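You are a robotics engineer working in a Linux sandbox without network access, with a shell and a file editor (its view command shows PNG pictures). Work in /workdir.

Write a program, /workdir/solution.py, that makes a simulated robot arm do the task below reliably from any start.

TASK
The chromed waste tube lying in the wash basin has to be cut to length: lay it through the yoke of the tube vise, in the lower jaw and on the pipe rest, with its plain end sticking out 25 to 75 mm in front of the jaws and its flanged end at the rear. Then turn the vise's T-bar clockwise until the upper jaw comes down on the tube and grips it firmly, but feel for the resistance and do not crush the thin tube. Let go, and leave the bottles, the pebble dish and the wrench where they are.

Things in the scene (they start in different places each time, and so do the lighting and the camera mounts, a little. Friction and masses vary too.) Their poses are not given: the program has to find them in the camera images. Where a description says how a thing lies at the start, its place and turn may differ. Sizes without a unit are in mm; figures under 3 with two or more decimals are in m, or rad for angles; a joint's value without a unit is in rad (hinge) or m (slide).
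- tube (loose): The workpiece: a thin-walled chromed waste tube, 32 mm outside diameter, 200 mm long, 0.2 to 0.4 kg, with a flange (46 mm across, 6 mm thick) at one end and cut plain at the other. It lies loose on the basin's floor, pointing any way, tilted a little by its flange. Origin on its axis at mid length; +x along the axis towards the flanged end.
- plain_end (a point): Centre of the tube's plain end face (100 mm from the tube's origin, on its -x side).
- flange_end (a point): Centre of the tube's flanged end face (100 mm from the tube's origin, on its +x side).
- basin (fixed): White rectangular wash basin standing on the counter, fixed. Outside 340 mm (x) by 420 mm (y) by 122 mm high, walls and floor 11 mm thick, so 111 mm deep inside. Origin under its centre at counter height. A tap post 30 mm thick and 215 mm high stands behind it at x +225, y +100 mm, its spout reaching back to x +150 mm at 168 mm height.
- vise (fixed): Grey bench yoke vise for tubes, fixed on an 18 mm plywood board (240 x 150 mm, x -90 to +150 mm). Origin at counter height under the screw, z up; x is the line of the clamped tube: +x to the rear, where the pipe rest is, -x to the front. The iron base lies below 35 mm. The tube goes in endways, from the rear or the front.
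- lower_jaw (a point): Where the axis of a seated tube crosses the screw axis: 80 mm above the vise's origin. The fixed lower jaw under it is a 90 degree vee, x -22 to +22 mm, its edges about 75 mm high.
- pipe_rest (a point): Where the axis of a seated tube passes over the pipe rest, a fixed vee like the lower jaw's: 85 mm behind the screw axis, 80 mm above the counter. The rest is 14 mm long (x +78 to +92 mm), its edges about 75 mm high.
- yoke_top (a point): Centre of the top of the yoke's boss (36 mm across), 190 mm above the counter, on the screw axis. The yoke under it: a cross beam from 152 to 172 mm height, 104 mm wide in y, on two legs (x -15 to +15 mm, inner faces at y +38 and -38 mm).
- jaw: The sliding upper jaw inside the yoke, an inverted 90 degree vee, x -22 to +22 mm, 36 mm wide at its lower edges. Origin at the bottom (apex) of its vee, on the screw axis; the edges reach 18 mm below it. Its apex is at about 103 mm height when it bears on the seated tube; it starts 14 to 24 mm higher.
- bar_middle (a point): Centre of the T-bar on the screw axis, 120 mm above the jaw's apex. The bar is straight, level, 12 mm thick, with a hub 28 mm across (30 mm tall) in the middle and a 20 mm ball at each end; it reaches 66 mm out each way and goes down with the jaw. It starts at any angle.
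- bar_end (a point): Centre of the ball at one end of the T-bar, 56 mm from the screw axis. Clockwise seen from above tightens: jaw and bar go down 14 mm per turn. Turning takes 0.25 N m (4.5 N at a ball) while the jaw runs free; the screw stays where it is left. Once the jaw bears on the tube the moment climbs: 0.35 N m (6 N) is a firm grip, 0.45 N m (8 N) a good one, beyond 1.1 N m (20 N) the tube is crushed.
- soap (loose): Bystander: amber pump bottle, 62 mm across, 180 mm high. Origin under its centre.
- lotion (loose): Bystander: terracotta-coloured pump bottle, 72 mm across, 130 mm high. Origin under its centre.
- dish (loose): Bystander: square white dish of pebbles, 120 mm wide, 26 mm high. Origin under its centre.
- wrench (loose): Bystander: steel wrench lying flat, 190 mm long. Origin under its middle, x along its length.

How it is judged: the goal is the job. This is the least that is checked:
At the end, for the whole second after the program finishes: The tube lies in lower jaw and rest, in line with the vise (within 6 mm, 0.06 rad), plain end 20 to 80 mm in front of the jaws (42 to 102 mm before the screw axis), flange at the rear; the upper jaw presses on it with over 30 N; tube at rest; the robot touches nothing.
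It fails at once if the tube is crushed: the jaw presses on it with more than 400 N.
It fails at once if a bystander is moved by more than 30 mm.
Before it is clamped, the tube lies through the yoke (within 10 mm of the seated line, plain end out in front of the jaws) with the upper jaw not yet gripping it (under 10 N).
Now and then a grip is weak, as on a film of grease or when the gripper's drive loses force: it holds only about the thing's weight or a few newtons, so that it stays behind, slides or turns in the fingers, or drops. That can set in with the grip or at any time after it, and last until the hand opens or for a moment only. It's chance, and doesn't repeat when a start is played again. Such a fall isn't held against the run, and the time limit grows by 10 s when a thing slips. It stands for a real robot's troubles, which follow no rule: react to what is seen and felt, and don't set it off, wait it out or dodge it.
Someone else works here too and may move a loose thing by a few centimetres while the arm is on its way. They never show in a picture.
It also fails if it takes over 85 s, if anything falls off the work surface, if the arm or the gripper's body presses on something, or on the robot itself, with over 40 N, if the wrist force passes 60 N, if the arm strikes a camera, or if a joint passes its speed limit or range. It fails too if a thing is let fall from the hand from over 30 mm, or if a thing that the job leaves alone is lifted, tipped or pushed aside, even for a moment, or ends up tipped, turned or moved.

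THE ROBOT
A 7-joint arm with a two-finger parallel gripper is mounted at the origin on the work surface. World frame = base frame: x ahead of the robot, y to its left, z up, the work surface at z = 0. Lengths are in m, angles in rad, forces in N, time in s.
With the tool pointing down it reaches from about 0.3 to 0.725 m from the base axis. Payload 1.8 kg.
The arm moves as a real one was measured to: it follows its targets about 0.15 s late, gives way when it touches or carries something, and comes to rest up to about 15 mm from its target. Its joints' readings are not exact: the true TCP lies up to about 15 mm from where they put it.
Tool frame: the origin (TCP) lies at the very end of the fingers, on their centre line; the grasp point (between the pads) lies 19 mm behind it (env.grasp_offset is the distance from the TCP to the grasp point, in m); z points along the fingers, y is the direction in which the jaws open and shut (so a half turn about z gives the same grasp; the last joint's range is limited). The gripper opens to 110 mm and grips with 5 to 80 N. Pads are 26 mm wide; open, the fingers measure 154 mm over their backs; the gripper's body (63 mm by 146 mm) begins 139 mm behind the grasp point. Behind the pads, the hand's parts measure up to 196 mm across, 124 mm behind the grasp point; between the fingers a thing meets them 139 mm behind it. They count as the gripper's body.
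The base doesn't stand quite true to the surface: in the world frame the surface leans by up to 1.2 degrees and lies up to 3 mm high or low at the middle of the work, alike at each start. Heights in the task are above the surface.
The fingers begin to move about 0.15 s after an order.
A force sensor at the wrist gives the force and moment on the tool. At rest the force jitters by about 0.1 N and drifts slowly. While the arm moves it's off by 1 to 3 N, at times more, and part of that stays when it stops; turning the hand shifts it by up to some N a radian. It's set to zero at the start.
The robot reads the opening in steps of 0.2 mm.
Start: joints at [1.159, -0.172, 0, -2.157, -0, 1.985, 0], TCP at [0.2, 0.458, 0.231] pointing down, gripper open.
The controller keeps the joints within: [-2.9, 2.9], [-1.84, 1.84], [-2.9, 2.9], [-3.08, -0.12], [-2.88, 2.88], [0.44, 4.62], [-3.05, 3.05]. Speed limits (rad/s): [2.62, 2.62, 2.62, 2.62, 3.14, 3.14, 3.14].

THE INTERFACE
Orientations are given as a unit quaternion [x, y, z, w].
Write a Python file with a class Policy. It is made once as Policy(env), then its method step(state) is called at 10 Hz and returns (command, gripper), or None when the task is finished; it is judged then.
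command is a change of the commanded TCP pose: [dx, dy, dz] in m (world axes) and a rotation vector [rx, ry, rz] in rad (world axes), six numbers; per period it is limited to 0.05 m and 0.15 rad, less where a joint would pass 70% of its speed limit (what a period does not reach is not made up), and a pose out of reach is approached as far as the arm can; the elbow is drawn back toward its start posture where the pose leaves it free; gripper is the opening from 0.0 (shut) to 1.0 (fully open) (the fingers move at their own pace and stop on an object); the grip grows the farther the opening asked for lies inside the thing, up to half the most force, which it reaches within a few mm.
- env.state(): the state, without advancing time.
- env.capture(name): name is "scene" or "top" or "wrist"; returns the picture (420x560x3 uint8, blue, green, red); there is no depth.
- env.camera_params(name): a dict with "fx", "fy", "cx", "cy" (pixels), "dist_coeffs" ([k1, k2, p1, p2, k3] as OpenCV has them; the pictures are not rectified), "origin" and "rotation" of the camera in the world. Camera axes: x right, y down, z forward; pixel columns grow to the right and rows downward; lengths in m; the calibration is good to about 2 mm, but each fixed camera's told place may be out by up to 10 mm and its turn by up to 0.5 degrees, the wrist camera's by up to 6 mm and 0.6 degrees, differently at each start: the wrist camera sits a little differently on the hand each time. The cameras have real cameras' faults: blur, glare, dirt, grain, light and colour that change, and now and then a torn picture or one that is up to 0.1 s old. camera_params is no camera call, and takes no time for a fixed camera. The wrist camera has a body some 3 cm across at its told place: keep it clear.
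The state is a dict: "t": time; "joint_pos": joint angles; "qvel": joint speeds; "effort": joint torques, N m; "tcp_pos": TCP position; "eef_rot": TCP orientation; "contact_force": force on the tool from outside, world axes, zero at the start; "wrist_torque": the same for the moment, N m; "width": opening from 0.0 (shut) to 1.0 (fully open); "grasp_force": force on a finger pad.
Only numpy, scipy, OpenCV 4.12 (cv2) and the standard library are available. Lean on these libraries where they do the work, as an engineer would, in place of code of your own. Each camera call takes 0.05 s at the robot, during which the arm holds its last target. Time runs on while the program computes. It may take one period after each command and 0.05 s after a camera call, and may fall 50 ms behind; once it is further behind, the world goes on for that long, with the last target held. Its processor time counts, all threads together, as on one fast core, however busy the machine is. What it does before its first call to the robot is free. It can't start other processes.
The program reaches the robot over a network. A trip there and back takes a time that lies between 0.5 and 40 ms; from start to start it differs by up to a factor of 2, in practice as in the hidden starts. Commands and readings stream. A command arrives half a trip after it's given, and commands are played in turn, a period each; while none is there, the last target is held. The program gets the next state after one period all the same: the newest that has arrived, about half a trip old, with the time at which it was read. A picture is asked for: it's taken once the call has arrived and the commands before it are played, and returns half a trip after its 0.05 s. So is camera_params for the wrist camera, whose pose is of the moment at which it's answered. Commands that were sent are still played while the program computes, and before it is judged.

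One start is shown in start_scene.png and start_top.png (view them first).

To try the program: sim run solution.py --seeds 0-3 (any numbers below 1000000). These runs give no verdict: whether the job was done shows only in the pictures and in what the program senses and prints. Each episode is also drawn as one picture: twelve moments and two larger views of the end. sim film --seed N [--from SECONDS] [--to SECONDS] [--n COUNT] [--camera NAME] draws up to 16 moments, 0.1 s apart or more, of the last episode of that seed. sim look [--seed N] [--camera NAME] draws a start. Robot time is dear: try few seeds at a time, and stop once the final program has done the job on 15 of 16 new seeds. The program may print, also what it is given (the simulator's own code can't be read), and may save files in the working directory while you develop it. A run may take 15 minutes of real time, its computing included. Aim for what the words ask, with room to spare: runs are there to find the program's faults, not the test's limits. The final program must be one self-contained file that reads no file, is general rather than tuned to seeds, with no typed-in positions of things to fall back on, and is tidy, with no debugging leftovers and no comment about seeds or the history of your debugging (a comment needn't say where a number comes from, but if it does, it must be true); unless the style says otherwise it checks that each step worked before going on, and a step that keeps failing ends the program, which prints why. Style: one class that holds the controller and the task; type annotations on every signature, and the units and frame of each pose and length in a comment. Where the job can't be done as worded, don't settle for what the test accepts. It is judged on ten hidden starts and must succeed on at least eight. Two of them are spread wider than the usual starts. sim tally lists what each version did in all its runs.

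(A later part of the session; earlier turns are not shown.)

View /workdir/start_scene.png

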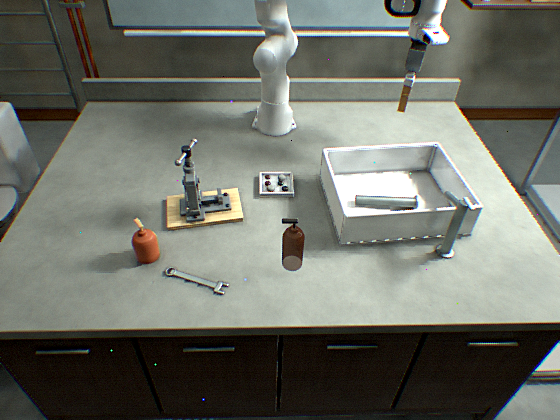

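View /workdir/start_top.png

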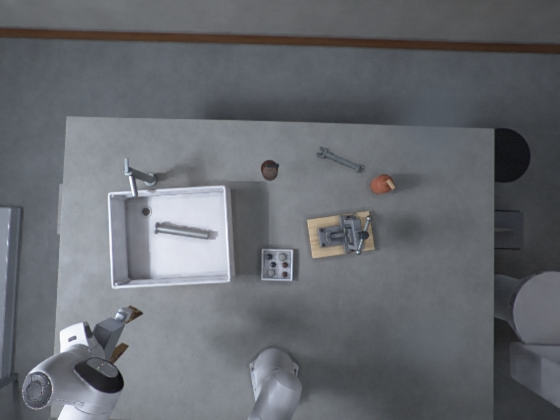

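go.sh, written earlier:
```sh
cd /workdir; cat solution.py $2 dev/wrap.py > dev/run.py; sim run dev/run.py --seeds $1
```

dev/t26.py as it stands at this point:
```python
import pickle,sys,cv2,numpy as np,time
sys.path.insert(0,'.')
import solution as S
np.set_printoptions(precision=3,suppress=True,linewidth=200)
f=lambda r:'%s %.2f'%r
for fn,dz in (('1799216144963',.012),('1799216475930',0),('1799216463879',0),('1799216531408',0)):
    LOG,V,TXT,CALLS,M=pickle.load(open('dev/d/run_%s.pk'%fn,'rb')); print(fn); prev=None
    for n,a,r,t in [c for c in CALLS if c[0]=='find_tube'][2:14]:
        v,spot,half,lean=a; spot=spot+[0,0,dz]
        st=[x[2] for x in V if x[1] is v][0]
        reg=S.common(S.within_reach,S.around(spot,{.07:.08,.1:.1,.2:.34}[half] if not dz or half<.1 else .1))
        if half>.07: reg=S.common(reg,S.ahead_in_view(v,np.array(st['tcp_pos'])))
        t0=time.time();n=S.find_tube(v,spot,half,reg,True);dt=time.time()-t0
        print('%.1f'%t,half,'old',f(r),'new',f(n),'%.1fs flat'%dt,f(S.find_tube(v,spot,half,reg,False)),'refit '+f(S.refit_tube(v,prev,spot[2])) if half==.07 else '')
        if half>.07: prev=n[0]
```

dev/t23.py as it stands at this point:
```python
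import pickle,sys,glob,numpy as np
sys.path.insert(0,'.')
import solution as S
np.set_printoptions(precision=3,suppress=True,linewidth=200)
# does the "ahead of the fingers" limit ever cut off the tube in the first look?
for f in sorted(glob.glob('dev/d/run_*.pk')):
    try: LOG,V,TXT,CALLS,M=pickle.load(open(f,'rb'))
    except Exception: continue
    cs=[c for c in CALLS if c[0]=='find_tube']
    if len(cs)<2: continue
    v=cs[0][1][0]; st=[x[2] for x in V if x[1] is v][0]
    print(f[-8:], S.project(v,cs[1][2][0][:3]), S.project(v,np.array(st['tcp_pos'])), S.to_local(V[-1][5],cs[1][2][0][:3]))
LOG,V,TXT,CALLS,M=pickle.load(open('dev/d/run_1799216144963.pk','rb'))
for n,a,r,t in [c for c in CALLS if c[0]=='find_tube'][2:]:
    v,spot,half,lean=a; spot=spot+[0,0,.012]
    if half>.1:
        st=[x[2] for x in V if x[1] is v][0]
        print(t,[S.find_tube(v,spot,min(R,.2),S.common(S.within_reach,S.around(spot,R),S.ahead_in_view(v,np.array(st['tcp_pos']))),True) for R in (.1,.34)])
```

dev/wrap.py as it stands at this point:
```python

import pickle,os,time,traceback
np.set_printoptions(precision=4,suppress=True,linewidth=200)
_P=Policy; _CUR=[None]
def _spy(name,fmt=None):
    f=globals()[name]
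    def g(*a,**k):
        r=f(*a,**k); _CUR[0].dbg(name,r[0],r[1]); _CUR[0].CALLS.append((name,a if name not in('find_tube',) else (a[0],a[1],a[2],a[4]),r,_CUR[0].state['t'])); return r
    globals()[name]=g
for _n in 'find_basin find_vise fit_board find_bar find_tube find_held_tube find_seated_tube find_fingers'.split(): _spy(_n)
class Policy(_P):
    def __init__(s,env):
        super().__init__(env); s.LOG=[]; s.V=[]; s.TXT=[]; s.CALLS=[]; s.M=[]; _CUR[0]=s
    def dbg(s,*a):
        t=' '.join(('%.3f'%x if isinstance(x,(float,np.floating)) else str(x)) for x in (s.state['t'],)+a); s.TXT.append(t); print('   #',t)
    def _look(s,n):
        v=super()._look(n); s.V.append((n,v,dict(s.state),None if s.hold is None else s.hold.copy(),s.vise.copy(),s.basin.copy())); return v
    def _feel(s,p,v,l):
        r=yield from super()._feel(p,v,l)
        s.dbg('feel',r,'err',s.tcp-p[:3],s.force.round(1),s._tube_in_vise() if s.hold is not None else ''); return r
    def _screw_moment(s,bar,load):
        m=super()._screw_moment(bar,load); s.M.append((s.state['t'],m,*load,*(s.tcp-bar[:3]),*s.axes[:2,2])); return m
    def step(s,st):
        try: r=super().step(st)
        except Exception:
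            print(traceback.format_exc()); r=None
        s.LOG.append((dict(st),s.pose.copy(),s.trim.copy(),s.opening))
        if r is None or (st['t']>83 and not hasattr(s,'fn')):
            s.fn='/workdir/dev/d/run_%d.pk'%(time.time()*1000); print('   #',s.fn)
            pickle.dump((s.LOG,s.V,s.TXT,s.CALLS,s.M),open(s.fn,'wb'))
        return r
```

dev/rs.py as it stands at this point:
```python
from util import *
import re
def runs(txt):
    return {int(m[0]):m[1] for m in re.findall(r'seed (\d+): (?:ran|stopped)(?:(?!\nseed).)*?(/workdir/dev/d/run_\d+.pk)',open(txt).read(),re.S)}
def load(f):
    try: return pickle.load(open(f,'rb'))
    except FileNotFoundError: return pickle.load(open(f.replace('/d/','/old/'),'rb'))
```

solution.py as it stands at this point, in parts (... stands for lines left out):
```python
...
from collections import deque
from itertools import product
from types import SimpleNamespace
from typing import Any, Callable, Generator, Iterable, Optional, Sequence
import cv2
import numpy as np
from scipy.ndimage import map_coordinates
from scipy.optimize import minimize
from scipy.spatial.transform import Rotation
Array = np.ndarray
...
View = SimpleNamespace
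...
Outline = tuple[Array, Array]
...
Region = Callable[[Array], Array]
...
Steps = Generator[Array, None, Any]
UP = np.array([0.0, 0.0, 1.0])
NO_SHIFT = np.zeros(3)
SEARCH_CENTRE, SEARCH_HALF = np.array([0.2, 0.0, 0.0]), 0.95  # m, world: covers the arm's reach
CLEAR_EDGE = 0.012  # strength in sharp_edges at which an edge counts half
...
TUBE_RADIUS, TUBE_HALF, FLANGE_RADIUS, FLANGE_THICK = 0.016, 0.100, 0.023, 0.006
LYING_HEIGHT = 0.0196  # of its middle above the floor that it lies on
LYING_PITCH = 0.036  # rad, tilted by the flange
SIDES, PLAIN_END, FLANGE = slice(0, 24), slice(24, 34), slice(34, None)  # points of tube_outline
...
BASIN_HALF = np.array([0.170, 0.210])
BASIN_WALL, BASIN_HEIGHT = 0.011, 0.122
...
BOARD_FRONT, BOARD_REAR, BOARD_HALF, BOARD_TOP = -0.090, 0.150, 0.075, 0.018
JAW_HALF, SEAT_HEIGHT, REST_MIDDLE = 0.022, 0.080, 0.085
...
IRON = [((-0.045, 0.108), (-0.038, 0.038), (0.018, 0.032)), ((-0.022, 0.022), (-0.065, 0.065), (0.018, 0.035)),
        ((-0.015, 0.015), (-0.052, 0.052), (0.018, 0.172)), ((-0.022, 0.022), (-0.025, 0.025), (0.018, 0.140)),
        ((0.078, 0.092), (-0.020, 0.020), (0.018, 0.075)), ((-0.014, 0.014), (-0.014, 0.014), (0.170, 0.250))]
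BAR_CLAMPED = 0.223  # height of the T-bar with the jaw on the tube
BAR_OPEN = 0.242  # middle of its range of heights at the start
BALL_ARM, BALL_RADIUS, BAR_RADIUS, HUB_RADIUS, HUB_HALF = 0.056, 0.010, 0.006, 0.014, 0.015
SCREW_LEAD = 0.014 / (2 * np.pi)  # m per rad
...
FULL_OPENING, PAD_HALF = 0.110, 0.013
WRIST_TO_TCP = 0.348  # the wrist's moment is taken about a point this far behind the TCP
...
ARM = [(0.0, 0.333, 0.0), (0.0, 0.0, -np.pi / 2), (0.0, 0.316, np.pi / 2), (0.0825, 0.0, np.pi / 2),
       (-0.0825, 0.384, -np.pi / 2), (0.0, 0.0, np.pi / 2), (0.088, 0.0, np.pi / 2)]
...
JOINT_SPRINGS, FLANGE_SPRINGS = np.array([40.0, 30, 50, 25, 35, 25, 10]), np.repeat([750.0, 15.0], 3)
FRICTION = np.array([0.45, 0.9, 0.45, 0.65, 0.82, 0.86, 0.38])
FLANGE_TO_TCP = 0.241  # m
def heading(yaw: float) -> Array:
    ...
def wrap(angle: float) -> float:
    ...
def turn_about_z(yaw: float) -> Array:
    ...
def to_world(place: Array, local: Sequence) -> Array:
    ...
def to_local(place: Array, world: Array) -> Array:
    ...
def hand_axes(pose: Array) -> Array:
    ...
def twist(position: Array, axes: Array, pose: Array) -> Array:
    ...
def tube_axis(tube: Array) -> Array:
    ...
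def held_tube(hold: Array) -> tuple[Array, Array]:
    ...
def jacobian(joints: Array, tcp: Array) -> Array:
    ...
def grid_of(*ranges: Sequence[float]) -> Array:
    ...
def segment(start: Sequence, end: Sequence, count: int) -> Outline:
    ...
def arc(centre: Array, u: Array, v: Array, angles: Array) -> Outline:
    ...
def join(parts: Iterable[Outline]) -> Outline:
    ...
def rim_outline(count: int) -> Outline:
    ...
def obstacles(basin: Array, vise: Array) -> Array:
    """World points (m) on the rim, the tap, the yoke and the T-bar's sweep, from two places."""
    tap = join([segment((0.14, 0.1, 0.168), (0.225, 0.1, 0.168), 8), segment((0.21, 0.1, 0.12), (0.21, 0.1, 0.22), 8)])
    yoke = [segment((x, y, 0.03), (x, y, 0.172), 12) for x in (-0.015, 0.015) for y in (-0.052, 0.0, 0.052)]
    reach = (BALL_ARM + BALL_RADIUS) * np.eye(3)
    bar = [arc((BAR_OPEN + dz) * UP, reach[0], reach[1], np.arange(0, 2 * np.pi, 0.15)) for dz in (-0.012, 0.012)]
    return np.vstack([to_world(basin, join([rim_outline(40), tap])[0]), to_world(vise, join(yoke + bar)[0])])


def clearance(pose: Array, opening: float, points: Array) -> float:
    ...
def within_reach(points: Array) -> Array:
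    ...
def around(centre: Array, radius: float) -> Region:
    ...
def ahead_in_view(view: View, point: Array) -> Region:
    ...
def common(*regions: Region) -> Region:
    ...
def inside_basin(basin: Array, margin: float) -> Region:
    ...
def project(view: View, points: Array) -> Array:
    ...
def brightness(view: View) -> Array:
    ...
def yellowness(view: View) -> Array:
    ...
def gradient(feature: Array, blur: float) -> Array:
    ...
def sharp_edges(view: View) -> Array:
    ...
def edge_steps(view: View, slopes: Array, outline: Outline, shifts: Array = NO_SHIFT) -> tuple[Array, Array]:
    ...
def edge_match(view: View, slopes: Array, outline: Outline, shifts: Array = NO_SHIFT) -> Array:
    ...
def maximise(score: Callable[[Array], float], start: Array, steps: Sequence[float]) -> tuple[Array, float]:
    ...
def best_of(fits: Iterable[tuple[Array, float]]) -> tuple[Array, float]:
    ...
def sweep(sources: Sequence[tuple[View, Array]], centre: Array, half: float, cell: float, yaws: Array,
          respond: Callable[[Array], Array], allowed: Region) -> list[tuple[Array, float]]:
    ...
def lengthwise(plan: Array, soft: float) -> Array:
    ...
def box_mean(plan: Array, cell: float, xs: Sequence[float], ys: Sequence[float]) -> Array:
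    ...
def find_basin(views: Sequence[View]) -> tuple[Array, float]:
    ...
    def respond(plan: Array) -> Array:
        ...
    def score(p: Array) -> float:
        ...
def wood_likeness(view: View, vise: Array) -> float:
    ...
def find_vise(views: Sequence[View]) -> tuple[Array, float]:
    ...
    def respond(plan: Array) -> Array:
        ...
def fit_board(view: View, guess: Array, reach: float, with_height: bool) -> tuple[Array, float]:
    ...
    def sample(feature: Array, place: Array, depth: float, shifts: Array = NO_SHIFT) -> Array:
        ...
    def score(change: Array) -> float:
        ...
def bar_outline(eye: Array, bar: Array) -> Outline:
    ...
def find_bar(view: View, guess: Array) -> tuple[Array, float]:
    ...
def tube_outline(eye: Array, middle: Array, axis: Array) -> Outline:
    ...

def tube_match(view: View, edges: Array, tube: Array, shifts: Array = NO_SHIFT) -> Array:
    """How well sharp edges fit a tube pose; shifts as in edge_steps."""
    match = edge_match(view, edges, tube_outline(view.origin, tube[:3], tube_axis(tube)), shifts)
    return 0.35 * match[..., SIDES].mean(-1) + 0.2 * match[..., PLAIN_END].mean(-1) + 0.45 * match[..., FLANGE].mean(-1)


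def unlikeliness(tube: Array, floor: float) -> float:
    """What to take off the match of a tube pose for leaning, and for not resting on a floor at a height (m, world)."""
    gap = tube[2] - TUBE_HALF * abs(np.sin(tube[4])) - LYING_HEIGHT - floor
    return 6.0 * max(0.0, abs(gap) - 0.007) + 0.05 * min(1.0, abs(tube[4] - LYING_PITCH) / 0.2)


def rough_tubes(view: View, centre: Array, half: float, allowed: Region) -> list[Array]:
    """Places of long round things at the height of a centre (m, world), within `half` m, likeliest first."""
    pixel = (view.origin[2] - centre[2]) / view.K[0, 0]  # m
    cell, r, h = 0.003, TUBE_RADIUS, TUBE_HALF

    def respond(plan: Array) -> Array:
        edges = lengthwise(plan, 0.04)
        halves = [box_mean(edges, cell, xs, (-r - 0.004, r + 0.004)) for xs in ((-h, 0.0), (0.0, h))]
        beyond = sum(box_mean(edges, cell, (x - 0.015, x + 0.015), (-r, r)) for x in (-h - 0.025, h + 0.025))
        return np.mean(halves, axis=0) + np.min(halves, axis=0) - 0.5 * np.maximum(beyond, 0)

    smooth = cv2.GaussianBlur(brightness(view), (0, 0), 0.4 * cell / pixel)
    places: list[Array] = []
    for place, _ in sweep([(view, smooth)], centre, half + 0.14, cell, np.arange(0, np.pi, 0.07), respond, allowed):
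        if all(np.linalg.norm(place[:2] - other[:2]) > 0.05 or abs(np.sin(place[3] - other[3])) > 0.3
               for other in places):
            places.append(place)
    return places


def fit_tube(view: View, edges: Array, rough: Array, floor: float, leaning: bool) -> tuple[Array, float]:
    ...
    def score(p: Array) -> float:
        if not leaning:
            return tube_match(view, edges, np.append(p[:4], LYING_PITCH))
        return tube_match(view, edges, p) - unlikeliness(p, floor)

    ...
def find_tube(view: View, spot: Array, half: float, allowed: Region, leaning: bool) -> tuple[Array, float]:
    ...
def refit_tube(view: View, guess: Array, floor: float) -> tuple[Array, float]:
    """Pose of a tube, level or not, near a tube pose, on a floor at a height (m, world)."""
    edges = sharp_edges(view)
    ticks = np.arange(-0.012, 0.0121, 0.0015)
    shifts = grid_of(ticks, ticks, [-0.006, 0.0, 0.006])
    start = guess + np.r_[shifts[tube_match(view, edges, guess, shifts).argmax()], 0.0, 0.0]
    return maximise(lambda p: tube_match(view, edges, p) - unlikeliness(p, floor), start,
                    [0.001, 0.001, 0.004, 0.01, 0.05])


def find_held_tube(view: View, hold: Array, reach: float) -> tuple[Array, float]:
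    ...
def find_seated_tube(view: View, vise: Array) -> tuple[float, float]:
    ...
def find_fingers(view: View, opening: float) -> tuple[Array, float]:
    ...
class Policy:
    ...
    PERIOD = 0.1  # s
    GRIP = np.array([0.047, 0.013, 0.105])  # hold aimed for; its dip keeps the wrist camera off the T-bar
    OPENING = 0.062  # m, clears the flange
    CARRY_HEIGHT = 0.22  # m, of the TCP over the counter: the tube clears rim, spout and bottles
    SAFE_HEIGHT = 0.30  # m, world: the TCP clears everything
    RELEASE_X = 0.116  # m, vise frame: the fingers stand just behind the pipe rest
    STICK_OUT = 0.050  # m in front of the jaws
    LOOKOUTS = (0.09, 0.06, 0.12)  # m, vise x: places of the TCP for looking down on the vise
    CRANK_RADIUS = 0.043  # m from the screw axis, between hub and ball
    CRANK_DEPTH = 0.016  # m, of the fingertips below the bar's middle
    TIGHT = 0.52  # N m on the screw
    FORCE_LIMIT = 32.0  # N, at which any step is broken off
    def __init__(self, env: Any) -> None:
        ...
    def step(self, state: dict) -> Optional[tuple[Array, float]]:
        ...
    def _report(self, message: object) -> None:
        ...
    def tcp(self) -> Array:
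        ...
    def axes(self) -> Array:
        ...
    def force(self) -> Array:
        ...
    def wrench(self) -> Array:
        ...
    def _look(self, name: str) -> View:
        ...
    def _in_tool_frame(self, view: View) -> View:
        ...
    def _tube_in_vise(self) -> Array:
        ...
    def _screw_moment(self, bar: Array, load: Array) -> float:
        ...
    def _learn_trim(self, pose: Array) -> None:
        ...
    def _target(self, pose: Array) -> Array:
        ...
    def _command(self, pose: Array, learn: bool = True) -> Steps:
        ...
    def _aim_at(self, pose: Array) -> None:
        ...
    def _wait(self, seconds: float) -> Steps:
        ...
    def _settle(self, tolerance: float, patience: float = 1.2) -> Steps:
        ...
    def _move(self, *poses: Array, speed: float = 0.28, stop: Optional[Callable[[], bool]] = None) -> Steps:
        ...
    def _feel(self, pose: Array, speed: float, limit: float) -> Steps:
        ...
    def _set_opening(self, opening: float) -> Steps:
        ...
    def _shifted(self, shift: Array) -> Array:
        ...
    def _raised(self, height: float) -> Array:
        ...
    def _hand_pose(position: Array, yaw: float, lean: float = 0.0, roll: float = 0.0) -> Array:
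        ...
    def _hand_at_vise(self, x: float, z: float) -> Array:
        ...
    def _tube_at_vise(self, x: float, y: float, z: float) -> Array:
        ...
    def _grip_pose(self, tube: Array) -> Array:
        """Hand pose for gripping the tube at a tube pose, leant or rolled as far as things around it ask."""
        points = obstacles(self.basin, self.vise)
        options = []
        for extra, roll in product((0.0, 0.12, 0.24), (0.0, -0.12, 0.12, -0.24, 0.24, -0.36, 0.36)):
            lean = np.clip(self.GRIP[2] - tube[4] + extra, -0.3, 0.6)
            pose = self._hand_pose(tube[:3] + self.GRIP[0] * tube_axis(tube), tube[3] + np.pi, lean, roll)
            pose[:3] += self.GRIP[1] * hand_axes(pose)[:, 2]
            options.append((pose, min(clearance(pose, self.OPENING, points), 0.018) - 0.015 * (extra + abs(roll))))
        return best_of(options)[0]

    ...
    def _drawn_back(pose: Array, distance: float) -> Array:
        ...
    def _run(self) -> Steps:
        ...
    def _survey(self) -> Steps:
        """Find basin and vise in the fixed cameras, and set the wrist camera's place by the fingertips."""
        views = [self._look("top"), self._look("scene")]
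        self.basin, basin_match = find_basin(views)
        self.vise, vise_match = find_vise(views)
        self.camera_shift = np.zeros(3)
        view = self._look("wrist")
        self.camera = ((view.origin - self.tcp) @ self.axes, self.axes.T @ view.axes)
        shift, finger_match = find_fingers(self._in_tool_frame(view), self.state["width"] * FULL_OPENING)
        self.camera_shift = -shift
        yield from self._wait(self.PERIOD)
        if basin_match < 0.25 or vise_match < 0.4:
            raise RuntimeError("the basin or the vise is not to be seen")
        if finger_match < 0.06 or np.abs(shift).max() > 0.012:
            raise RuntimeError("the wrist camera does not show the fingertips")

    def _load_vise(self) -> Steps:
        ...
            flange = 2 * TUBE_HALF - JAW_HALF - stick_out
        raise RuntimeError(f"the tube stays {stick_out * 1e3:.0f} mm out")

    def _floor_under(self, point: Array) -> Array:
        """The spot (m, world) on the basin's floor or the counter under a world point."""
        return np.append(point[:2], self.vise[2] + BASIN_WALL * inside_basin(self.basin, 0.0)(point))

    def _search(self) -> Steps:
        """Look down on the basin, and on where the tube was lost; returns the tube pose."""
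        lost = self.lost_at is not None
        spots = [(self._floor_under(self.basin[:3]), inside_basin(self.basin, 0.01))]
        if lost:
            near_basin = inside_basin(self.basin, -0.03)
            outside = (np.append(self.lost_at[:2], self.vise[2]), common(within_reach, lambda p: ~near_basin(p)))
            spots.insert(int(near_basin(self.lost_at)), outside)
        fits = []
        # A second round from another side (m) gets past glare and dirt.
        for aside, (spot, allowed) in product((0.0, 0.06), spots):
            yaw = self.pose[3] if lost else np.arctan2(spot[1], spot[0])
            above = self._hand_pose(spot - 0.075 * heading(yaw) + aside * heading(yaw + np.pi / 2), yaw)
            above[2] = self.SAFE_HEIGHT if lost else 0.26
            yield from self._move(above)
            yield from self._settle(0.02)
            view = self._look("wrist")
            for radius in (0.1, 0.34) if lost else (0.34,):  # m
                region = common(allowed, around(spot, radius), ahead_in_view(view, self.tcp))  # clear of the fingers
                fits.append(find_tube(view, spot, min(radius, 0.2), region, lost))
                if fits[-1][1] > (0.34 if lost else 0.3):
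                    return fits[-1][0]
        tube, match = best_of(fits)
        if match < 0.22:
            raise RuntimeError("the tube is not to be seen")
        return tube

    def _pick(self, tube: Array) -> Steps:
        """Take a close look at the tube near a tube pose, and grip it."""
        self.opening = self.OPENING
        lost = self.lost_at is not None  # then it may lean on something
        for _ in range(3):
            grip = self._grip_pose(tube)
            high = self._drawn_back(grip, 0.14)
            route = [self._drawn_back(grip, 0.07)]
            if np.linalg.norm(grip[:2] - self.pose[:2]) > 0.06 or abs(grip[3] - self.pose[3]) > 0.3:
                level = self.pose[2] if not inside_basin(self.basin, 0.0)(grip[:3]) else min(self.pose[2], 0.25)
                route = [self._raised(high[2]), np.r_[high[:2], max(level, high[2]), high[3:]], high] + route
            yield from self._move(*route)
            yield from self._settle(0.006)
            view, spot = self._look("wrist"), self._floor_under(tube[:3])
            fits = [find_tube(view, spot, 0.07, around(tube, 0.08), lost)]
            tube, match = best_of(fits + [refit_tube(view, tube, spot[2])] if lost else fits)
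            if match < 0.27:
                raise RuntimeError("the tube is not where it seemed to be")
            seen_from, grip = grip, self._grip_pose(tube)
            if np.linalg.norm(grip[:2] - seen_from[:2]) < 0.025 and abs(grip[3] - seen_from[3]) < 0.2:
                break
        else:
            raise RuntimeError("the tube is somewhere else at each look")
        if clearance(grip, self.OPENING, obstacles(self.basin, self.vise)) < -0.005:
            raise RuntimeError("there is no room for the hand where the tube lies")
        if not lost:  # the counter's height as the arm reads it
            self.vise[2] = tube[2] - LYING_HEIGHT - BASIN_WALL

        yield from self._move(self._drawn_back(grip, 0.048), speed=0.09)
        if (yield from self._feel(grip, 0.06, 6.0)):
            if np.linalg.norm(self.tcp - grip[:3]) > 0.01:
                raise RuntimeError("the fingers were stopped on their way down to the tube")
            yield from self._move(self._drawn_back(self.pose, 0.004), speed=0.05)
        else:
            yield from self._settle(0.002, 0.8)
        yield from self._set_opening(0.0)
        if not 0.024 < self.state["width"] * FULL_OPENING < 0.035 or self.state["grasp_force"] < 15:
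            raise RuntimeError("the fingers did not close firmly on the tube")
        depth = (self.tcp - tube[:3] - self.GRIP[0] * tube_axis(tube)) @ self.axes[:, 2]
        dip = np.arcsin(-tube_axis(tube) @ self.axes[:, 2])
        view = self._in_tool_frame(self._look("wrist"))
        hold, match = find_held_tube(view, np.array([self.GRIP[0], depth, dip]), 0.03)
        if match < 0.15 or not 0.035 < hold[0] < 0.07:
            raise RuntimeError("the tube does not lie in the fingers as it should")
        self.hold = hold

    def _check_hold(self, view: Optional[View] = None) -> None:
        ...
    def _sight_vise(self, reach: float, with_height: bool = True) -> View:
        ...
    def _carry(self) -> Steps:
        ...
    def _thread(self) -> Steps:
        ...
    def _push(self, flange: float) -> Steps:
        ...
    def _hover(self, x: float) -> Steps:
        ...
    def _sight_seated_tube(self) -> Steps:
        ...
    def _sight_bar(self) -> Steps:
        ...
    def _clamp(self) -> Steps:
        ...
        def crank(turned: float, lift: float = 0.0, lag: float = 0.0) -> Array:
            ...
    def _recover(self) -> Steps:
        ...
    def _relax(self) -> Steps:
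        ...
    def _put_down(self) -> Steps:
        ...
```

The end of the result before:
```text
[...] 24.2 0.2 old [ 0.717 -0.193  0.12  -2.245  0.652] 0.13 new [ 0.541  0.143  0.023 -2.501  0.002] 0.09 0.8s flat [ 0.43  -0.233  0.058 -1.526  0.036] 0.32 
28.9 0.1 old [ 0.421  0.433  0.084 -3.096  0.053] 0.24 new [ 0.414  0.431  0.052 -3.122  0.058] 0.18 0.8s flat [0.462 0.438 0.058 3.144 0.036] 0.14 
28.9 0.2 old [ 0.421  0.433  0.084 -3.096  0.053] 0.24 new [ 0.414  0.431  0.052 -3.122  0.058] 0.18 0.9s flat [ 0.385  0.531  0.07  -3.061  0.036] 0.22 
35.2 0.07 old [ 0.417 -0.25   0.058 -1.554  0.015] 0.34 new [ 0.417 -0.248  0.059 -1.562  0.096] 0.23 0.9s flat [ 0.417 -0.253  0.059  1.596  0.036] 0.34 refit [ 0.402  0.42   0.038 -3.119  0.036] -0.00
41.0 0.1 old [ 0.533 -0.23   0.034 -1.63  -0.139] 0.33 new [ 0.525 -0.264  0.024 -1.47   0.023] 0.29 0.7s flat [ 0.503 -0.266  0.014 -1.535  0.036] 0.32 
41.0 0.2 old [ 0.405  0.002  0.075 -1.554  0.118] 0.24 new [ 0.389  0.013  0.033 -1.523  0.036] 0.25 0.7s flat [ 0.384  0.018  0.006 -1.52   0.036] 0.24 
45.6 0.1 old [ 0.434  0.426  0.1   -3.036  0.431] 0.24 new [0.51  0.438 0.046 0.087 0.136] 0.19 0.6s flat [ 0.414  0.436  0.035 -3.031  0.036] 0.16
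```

```bash
cd /workdir && python3 - <<'E'
s=open('solution.py').read()
def rep(a,b):
    global s
    assert s.count(a)==1,a
    s=s.replace(a,b)
a=s.index('def unlikeliness('); b=s.index('def rough_tubes(')
s=s[:a]+'''def leaning_match(view: View, edges: Array, tube: Array, floor: float) -> float:
    """As tube_match, but less where the tube's low end does not rest on a floor at a height (m, world)."""
    gap = tube[2] - TUBE_HALF * abs(np.sin(tube[4])) - LYING_HEIGHT - floor
    return tube_match(view, edges, tube) - 6.0 * max(0.0, abs(gap) - 0.008)


'''+s[b:]
rep('''        if not leaning:
            return tube_match(view, edges, np.append(p[:4], LYING_PITCH))
        return tube_match(view, edges, p) - unlikeliness(p, floor)
''','''        return leaning_match(view, edges, p, floor) if leaning else tube_match(view, edges, np.r_[p[:4], LYING_PITCH])
''')
rep('''    return maximise(lambda p: tube_match(view, edges, p) - unlikeliness(p, floor), start,
                    [0.001, 0.001, 0.004, 0.01, 0.05])''','''    return maximise(lambda p: leaning_match(view, edges, p, floor), start, [0.001, 0.001, 0.004, 0.01, 0.05])''')
rep('''    def _search(self)''','''    def _locate_tube(self, view: View, spot: Array, half: float, allowed: Region,
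                     guess: Optional[Array] = None) -> tuple[Array, float]:
        """As find_tube. A lost tube is taken to lean unless it is seen well lying flat beside the vise.

        A guess of its tube pose helps with a leaning one.
        """
        tube, match = find_tube(view, spot, half, allowed, False)
        x, y, _ = to_local(self.vise, tube[:3] + np.linspace(-0.09, 0.09, 7)[:, None] * tube_axis(tube)).T
        on_vise = ((BOARD_FRONT < x) & (x < BOARD_REAR) & (np.abs(y) < BOARD_HALF)).any()
        if self.lost_at is None or (match > 0.32 and not on_vise):
            return tube, match
        fits = [find_tube(view, spot, half, allowed, True)]
        return best_of(fits if guess is None else fits + [refit_tube(view, guess, spot[2])])

    def _search(self)''')
rep('find_tube(view, spot, min(radius, 0.2), region, lost)','self._locate_tube(view, spot, min(radius, 0.2), region)')
rep("> (0.34 if lost else 0.3)","> (0.32 if lost else 0.3)")
rep('inside_basin(self.basin, -0.03)','inside_basin(self.basin, -0.015)')
rep('''        lost = self.lost_at is not None  # then it may lean on something
''','')
rep('''            view, spot = self._look("wrist"), self._floor_under(tube[:3])
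            fits = [find_tube(view, spot, 0.07, around(tube, 0.08), lost)]
            tube, match = best_of(fits + [refit_tube(view, tube, spot[2])] if lost else fits)
''','''            view = self._look("wrist")
            tube, match = self._locate_tube(view, self._floor_under(tube[:3]), 0.07, around(tube, 0.08), tube)
''')
rep("        if not lost:  # the counter's","        if self.lost_at is None:  # the counter's")
rep('''        if clearance(grip, self.OPENING, obstacles(self.basin, self.vise)) < -0.005:
            raise RuntimeError("there is no room for the hand where the tube lies")
''','')
rep('''        return best_of(options)[0]
''','''        pose, room = best_of(options)
        if room < -0.012:
            raise RuntimeError("there is no room for the hand where the tube lies")
        return pose
''')
rep('''    return np.vstack([to_world(basin, join([rim''','''    return np.vstack([to_world(basin, join([rim''')
open('solution.py','w').write(s)
E
awk 'length>120{print FILENAME": "FNR}' solution.py
cat > dev/t26.py <<'E'
import pickle,sys,cv2,numpy as np,time,glob
sys.path.insert(0,'.')
import solution as S
np.set_printoptions(precision=3,suppress=True,linewidth=200)
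f=lambda r:'%s %.2f'%r
for fn,dz in (('1799216144963',.012),('1799216475930',0),('1799216463879',0)):
    LOG,V,TXT,CALLS,M=pickle.load(open('dev/d/run_%s.pk'%fn,'rb')); print(fn); prev=None
    P=S.Policy(None); P.vise=V[-1][4]; P.basin=V[-1][5]; P.lost_at=np.zeros(3)
    for n,a,r,t in [c for c in CALLS if c[0]=='find_tube'][2:14]:
        v,spot,half,lean=a; spot=spot+[0,0,dz]
        st=[x[2] for x in V if x[1] is v][0]
        reg=S.common(S.within_reach,S.around(spot,{.07:.08,.1:.1,.2:.34}[half] if not dz or half<.1 else .1))
        if half>.07: reg=S.common(reg,S.ahead_in_view(v,np.array(st['tcp_pos'])))
        t0=time.time();n=P._locate_tube(v,spot,half,reg,prev if half==.07 else None);dt=time.time()-t0
        print('%.1f'%t,half,'old',f(r),'new',f(n),'%.1fs'%dt)
        if half>.07 and n[1]>.3: prev=n[0]
# room for the hand at each first sighting, either way round
R=[]
for fn in sorted(glob.glob('dev/d/run_*.pk')):
    try: LOG,V,TXT,CALLS,M=pickle.load(open(fn,'rb'))
    except Exception: continue
    cs=[c for c in CALLS if c[0]=='find_tube']
    if not cs: continue
    P=S.Policy(None); P.vise=V[-1][4]; P.basin=V[-1][5]
    for k in (0,np.pi):
        R.append(S.clearance(P._grip_pose(cs[0][2][0]+[0,0,0,k,0]),.062,S.obstacles(P.basin,P.vise)))
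print(np.sort(R))
E
python3 dev/t26.py
```

```text
1799216144963
19.9 0.2 old [ 0.502 -0.13   0.076  1.669 -0.458] 0.40 new [ 0.502 -0.13   0.075  1.668 -0.451] 0.40 0.8s
23.0 0.07 old [ 0.545 -0.219  0.003 -1.549  0.092] 0.25 new [ 0.505 -0.122  0.071  1.673 -0.435] 0.36 1.3s
28.0 0.2 old [ 0.405  0.103  0.026 -1.162  0.056] 0.28 new [ 0.502 -0.13   0.075  1.665 -0.462] 0.40 1.3s
31.7 0.2 old [0.366 0.561 0.022 2.129 0.096] 0.27 new [ 0.592  0.37   0.093 -1.653  0.514] 0.19 1.2s
35.1 0.2 old [ 0.493 -0.132  0.028  1.605 -0.249] 0.35 new [ 0.503 -0.124  0.074  1.687 -0.529] 0.33 1.3s
38.9 0.2 old [0.478 0.453 0.08  3.068 0.281] 0.23 new [ 0.605  0.368  0.095 -1.518  0.465] 0.21 1.3s
43.1 0.07 old [ 0.503 -0.122  0.07   1.673 -0.447] 0.33 new [ 0.504 -0.121  0.072  1.681 -0.484] 0.31 1.4s
1799216475930
12.7 0.1 old [ 0.503  0.315  0.096  1.786 -0.624] 0.38 new [0.505 0.322 0.038 1.838 0.036] 0.43 0.1s
16.3 0.07 old [ 0.505  0.329  0.064  1.863 -0.28 ] 0.34 new [0.505 0.326 0.037 1.852 0.036] 0.37 0.5s
37.8 0.07 old [0.473 0.354 0.04  1.402 0.038] 0.37 new [0.473 0.354 0.04  1.402 0.036] 0.37 0.5s
1799216463879
14.0 0.1 old [ 0.461 -0.067  0.088  2.976  0.596] 0.25 new [ 0.421  0.066  0.089 -2.299  0.612] 0.27 1.2s
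14.0 0.2 old [0.627 0.018 0.033 1.471 0.004] 0.42 new [0.627 0.018 0.032 1.481 0.036] 0.42 0.2s
17.8 0.07 old [0.626 0.018 0.056 1.457 0.093] 0.33 new [0.626 0.03  0.028 1.48  0.036] 0.37 0.5s
25.8 0.1 old [ 0.438  0.033  0.087 -2.841  0.175] 0.27 new [ 0.433  0.039  0.074  0.315 -0.345] 0.25 1.2s
25.8 0.2 old [0.628 0.02  0.033 1.474 0.009] 0.43 new [0.628 0.02  0.032 1.483 0.036] 0.43 0.2s
29.4 0.07 old [0.625 0.021 0.056 1.452 0.002] 0.30 new [0.625 0.03  0.027 1.476 0.036] 0.41 0.1s
[0.017 0.019 0.019 0.023 0.024 0.026 0.03  0.032 0.037 0.037 0.038 0.038 0.039 0.039 0.039 0.04  0.04  0.041 0.041 0.041 0.042 0.042 0.042 0.042 0.042 0.042 0.042 0.043 0.043 0.044 0.044 0.045 0.045
 0.045 0.045 0.045 0.046 0.046 0.046 0.047 0.048 0.048 0.048 0.05  0.05  0.05  0.05  0.051 0.051 0.051 0.052 0.052 0.053 0.053 0.054 0.054 0.054 0.055 0.055 0.056 0.056 0.056 0.056 0.056 0.057 0.058
 0.058 0.061 0.061 0.062 0.062 0.062 0.063 0.066 0.066 0.072 0.077 0.092]
```

```bash
cd /workdir && sed -i '$ s/.*/DELAY=(1.5,9);WIDTH=[.04];DUR=[99]/' dev/inj1.py; sed -i "s/find_tube find_held_tube/find_tube refit_tube find_held_tube/" dev/wrap.py
bash dev/go.sh 54-57 dev/inj1.py > dev/o6.txt;  grep -v "#" dev/o6.txt | grep -v -e printed -e drawn
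```

```text
seed 54: ran (55.31 s, 3.99 s of it while the program computed)
  peaks (forces smoothed over 0.04 s; joint_speed as a share of its limit): {'wrist_N': 26.34, 'joint_speed': 0.46}
    INJECT {'delay': 3.2032427633789027, 'width': np.float64(0.04), 'dur': np.int64(99), 't0': None, 'done': False}
    INJECT on at 12.6 [0.269 0.003 0.206]
    13.1 s: the tube has slipped out of the fingers
    35.7 s: the tube lies in the vise, 48 mm out
    53.5 s: clamped with 0.60 N m, T-bar at 226 mm
seed 55: ran (62.87 s, 5.24 s of it while the program computed)
  peaks (forces smoothed over 0.04 s; joint_speed as a share of its limit): {'wrist_N': 15.19, 'joint_speed': 0.45}
    INJECT {'delay': 8.725660728905929, 'width': np.float64(0.04), 'dur': np.int64(99), 't0': None, 'done': False}
    INJECT on at 17.7 [0.157 0.    0.08 ]
    18.2 s: the tube has slipped out of the fingers
    45.8 s: the tube lies in the vise, 48 mm out
    61.0 s: clamped with 0.58 N m, T-bar at 224 mm
seed 56: ran (57.15 s, 3.61 s of it while the program computed)
  peaks (forces smoothed over 0.04 s; joint_speed as a share of its limit): {'wrist_N': 14.71, 'joint_speed': 0.44}
    INJECT {'delay': 6.799917953483213, 'width': np.float64(0.04), 'dur': np.int64(99), 't0': None, 'done': False}
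    INJECT on at 16.6 [ 0.196 -0.002  0.079]
    17.1 s: the tube has slipped out of the fingers
    42.0 s: the tube lies in the vise, 50 mm out
    55.3 s: clamped with 0.58 N m, T-bar at 224 mm
seed 57: ran (52.02 s, 2.81 s of it while the program computed)
  peaks (forces smoothed over 0.04 s; joint_speed as a share of its limit): {'wrist_N': 17.04, 'joint_speed': 0.48}
    INJECT {'delay': 2.722756180737438, 'width': np.float64(0.04), 'dur': np.int64(99), 't0': None, 'done': False}
    INJECT on at 11.7 [0.433 0.012 0.208]
    12.2 s: the tube has slipped out of the fingers
    37.7 s: the tube lies in the vise, 50 mm out
    50.2 s: clamped with 0.52 N m, T-bar at 223 mm
4 run
```

```bash
cd /workdir && awk "/^seed 54:/{p=1;print;next} /^seed/{p=0} p" dev/o6.txt | cut -c1-150; cat dev/mom.py; python3 - <<'E'
import sys; sys.path.insert(0,'dev')
import pickle,re,numpy as np
for o in ('o5','o6'):
  for f in re.findall(r'/workdir/dev/d/run_\d+.pk',open('dev/%s.txt'%o).read()):
    L,V,T,C,M=pickle.load(open(f,'rb'))
    F=np.array([np.linalg.norm(l[0]['contact_force']) for l in L]); i=F.argmax()
    M=np.array(M)
    if len(M): print(o,'peak %.1f at %.1f'%(F[i],L[i][0]['t']),'crank %.1f-%.1f'%(M[0,0],M[-1,0]),'max moment %.2f'%M[:,1].max(),'radius',np.percentile(np.hypot(M[:,8],M[:,9]),[0,50,100]).round(3),'free',np.percentile(M[15:-15,1],[10,50,90]).round(2))
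E
```

```text
seed 54: ran (55.31 s, 3.99 s of it while the program computed)
  peaks (forces smoothed over 0.04 s; joint_speed as a share of its limit): {'wrist_N': 26.34, 'joint_speed': 0.46}
  printed:
       # 0.000 find_basin [0.463  0.3244 0.     0.0706] 0.515
       # 0.000 fit_board [ 0.4847 -0.2794  0.      1.601 ] 0.466
       # 0.000 fit_board [ 0.4688 -0.2717  0.      1.5951] 0.225
       # 0.000 find_vise [ 0.4847 -0.2794  0.      1.601 ] 0.880
       # 0.817 find_fingers [ 0.0018 -0.0033  0.0043] 0.173
    INJECT {'delay': 3.2032427633789027, 'width': np.float64(0.04), 'dur': np.int64(99), 't0': None, 'done': False}
       # 2.667 find_tube [0.4943 0.3702 0.0396 1.3872 0.036 ] 0.378
       # 6.875 find_tube [0.4867 0.3743 0.0387 1.3936 0.036 ] 0.350
       # 8.792 feel False err [ 0.001  -0.0003  0.0022] [ 0.6  2.8 -0.9] 
       # 9.442 find_held_tube [0.048  0.0126 0.1018] 0.296
       # 10.600 find_held_tube [0.0475 0.0126 0.1018] 0.509
    INJECT on at 12.6 [0.269 0.003 0.206]
    13.1 s: the tube has slipped out of the fingers
       # 15.250 find_tube [ 0.4803 -0.0522  0.0378  1.6243  0.036 ] 0.396
       # 15.250 find_tube [ 0.4803 -0.0518  0.0394  1.6241 -0.0445] 0.422
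       # 17.575 find_tube [ 0.4797 -0.0483  0.0391  1.6286  0.036 ] 0.481
       # 17.575 find_tube [ 0.4796 -0.0463  0.0385  1.6269 -0.0524] 0.520
       # 17.575 refit_tube [ 0.4798 -0.0475  0.0465  1.6272 -0.105 ] 0.501
       # 19.467 feel False err [0.0001 0.0008 0.0022] [-0.5  3.8 -0.7] 
       # 20.117 find_held_tube [0.0465 0.0131 0.1038] 0.410
       # 21.375 find_held_tube [0.0455 0.0131 0.1038] 0.319
       # 22.725 fit_board [ 0.4803 -0.2804  0.0127  1.5834] 0.770
       # 22.725 find_held_tube [0.045  0.0131 0.1038] 0.332
       # 24.383 fit_board [ 0.4835 -0.276   0.0119  1.5903] 0.864
       # 24.383 find_held_tube [0.045  0.0131 0.1038] 0.358
       # 25.683 feel True err [-0.0003 -0.0007  0.0187] [-0.3  3.8 -0.1] [0.1423 0.0004 0.0788]
       # 28.583 feel False err [ 0.0017  0.002  -0.0004] [ 0.8  2.7 -2.7] [ 0.0714 -0.0016  0.0915]
       # 29.483 feel True err [0.0005 0.0003 0.0051] [-0.7  4.6  4.8] [ 0.0698 -0.0007  0.0811]
       # 29.533 find_held_tube [0.047  0.0131 0.1038] 0.296
       # 31.033 feel False err [-0.001  -0.0065  0.0004] [ 1.2  4.1 -0.5] 
       # 32.933 feel False err [ 0.0007  0.0036 -0.0002] [0.2 3.6 0.1] 
       # 35.692 fit_board [ 0.4848 -0.2831  0.0107  1.5928] 0.764
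       # 35.692 find_seated_tube 0.048 0.365
    35.7 s: the tube lies in the vise, 48 mm out
       # 35.808 find_bar [ 0.4827 -0.2767  0.2491  0.903 ] 0.411
       # 35.808 find_bar [ 0.4827 -0.2766  0.2493  0.9035] 0.411
       # 38.050 feel False err [-0.0003  0.0002  0.0034] [ 0.4  2.7 -1. ] 
       # 53.508 find_bar [ 0.4829 -0.2778  0.2362  3.1097] 0.502
       # 53.508 find_bar [ 0.4819 -0.2783  0.2239 -0.0179] 0.431
    53.5 s: clamped with 0.60 N m, T-bar at 226 mm
       # /workdir/dev/d/run_1799216828358.pk
from util import *
I=[]
for f in sorted(glob.glob('/workdir/dev/d/run_*'))[-int(sys.argv[1]):]:
    M=np.array(pickle.load(open(f,'rb'))[4])
    if not len(M): continue
    im=np.full((300,620,3),255,np.uint8)
    for g in(0,.25,.35,.45,.6,.8): cv2.line(im,(0,int(280-g*300)),(620,int(280-g*300)),(200,200,200))
    w=M[:,8:10]-.348*M[:,11:13]; alt=w[:,0]*M[:,3]-w[:,1]*M[:,2]+M[:,7]
    for y,c in((M[:,1],(0,0,255)),(alt,(255,0,0)),(np.hypot(M[:,8],M[:,9])*20-.8,(0,160,0))):
        cv2.polylines(im,[np.c_[np.arange(len(M))*600/len(M),280-y*300].astype(np.int32)],False,c)
    I.append(im)
mont(I,3)
o5 peak 17.2 at 39.4 crank 30.3-39.5 max moment 0.56 radius [0.037 0.043 0.056] free [0.19 0.23 0.29]
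o5 peak 15.5 at 69.6 crank 60.7-69.8 max moment 0.57 radius [0.035 0.043 0.049] free [0.2  0.24 0.31]
o5 peak 16.4 at 49.3 crank 40.1-49.3 max moment 0.62 radius [0.039 0.042 0.05 ] free [0.2  0.24 0.28]
o5 peak 19.5 at 59.4 crank 52.0-59.5 max moment 0.56 radius [0.037 0.043 0.051] free [0.2  0.24 0.28]
o6 peak 28.2 at 46.1 crank 38.4-51.2 max moment 0.60 radius [0.033 0.04  0.057] free [0.13 0.22 0.33]
o6 peak 14.9 at 58.8 crank 48.7-58.8 max moment 0.59 radius [0.037 0.044 0.048] free [0.21 0.23 0.3 ]
o6 peak 16.8 at 52.7 crank 44.7-52.7 max moment 0.58 radius [0.037 0.043 0.049] free [0.18 0.24 0.29]
o6 peak 18.0 at 48.2 crank 40.5-48.3 max moment 0.55 radius [0.037 0.042 0.051] free [0.21 0.27 0.29]
```

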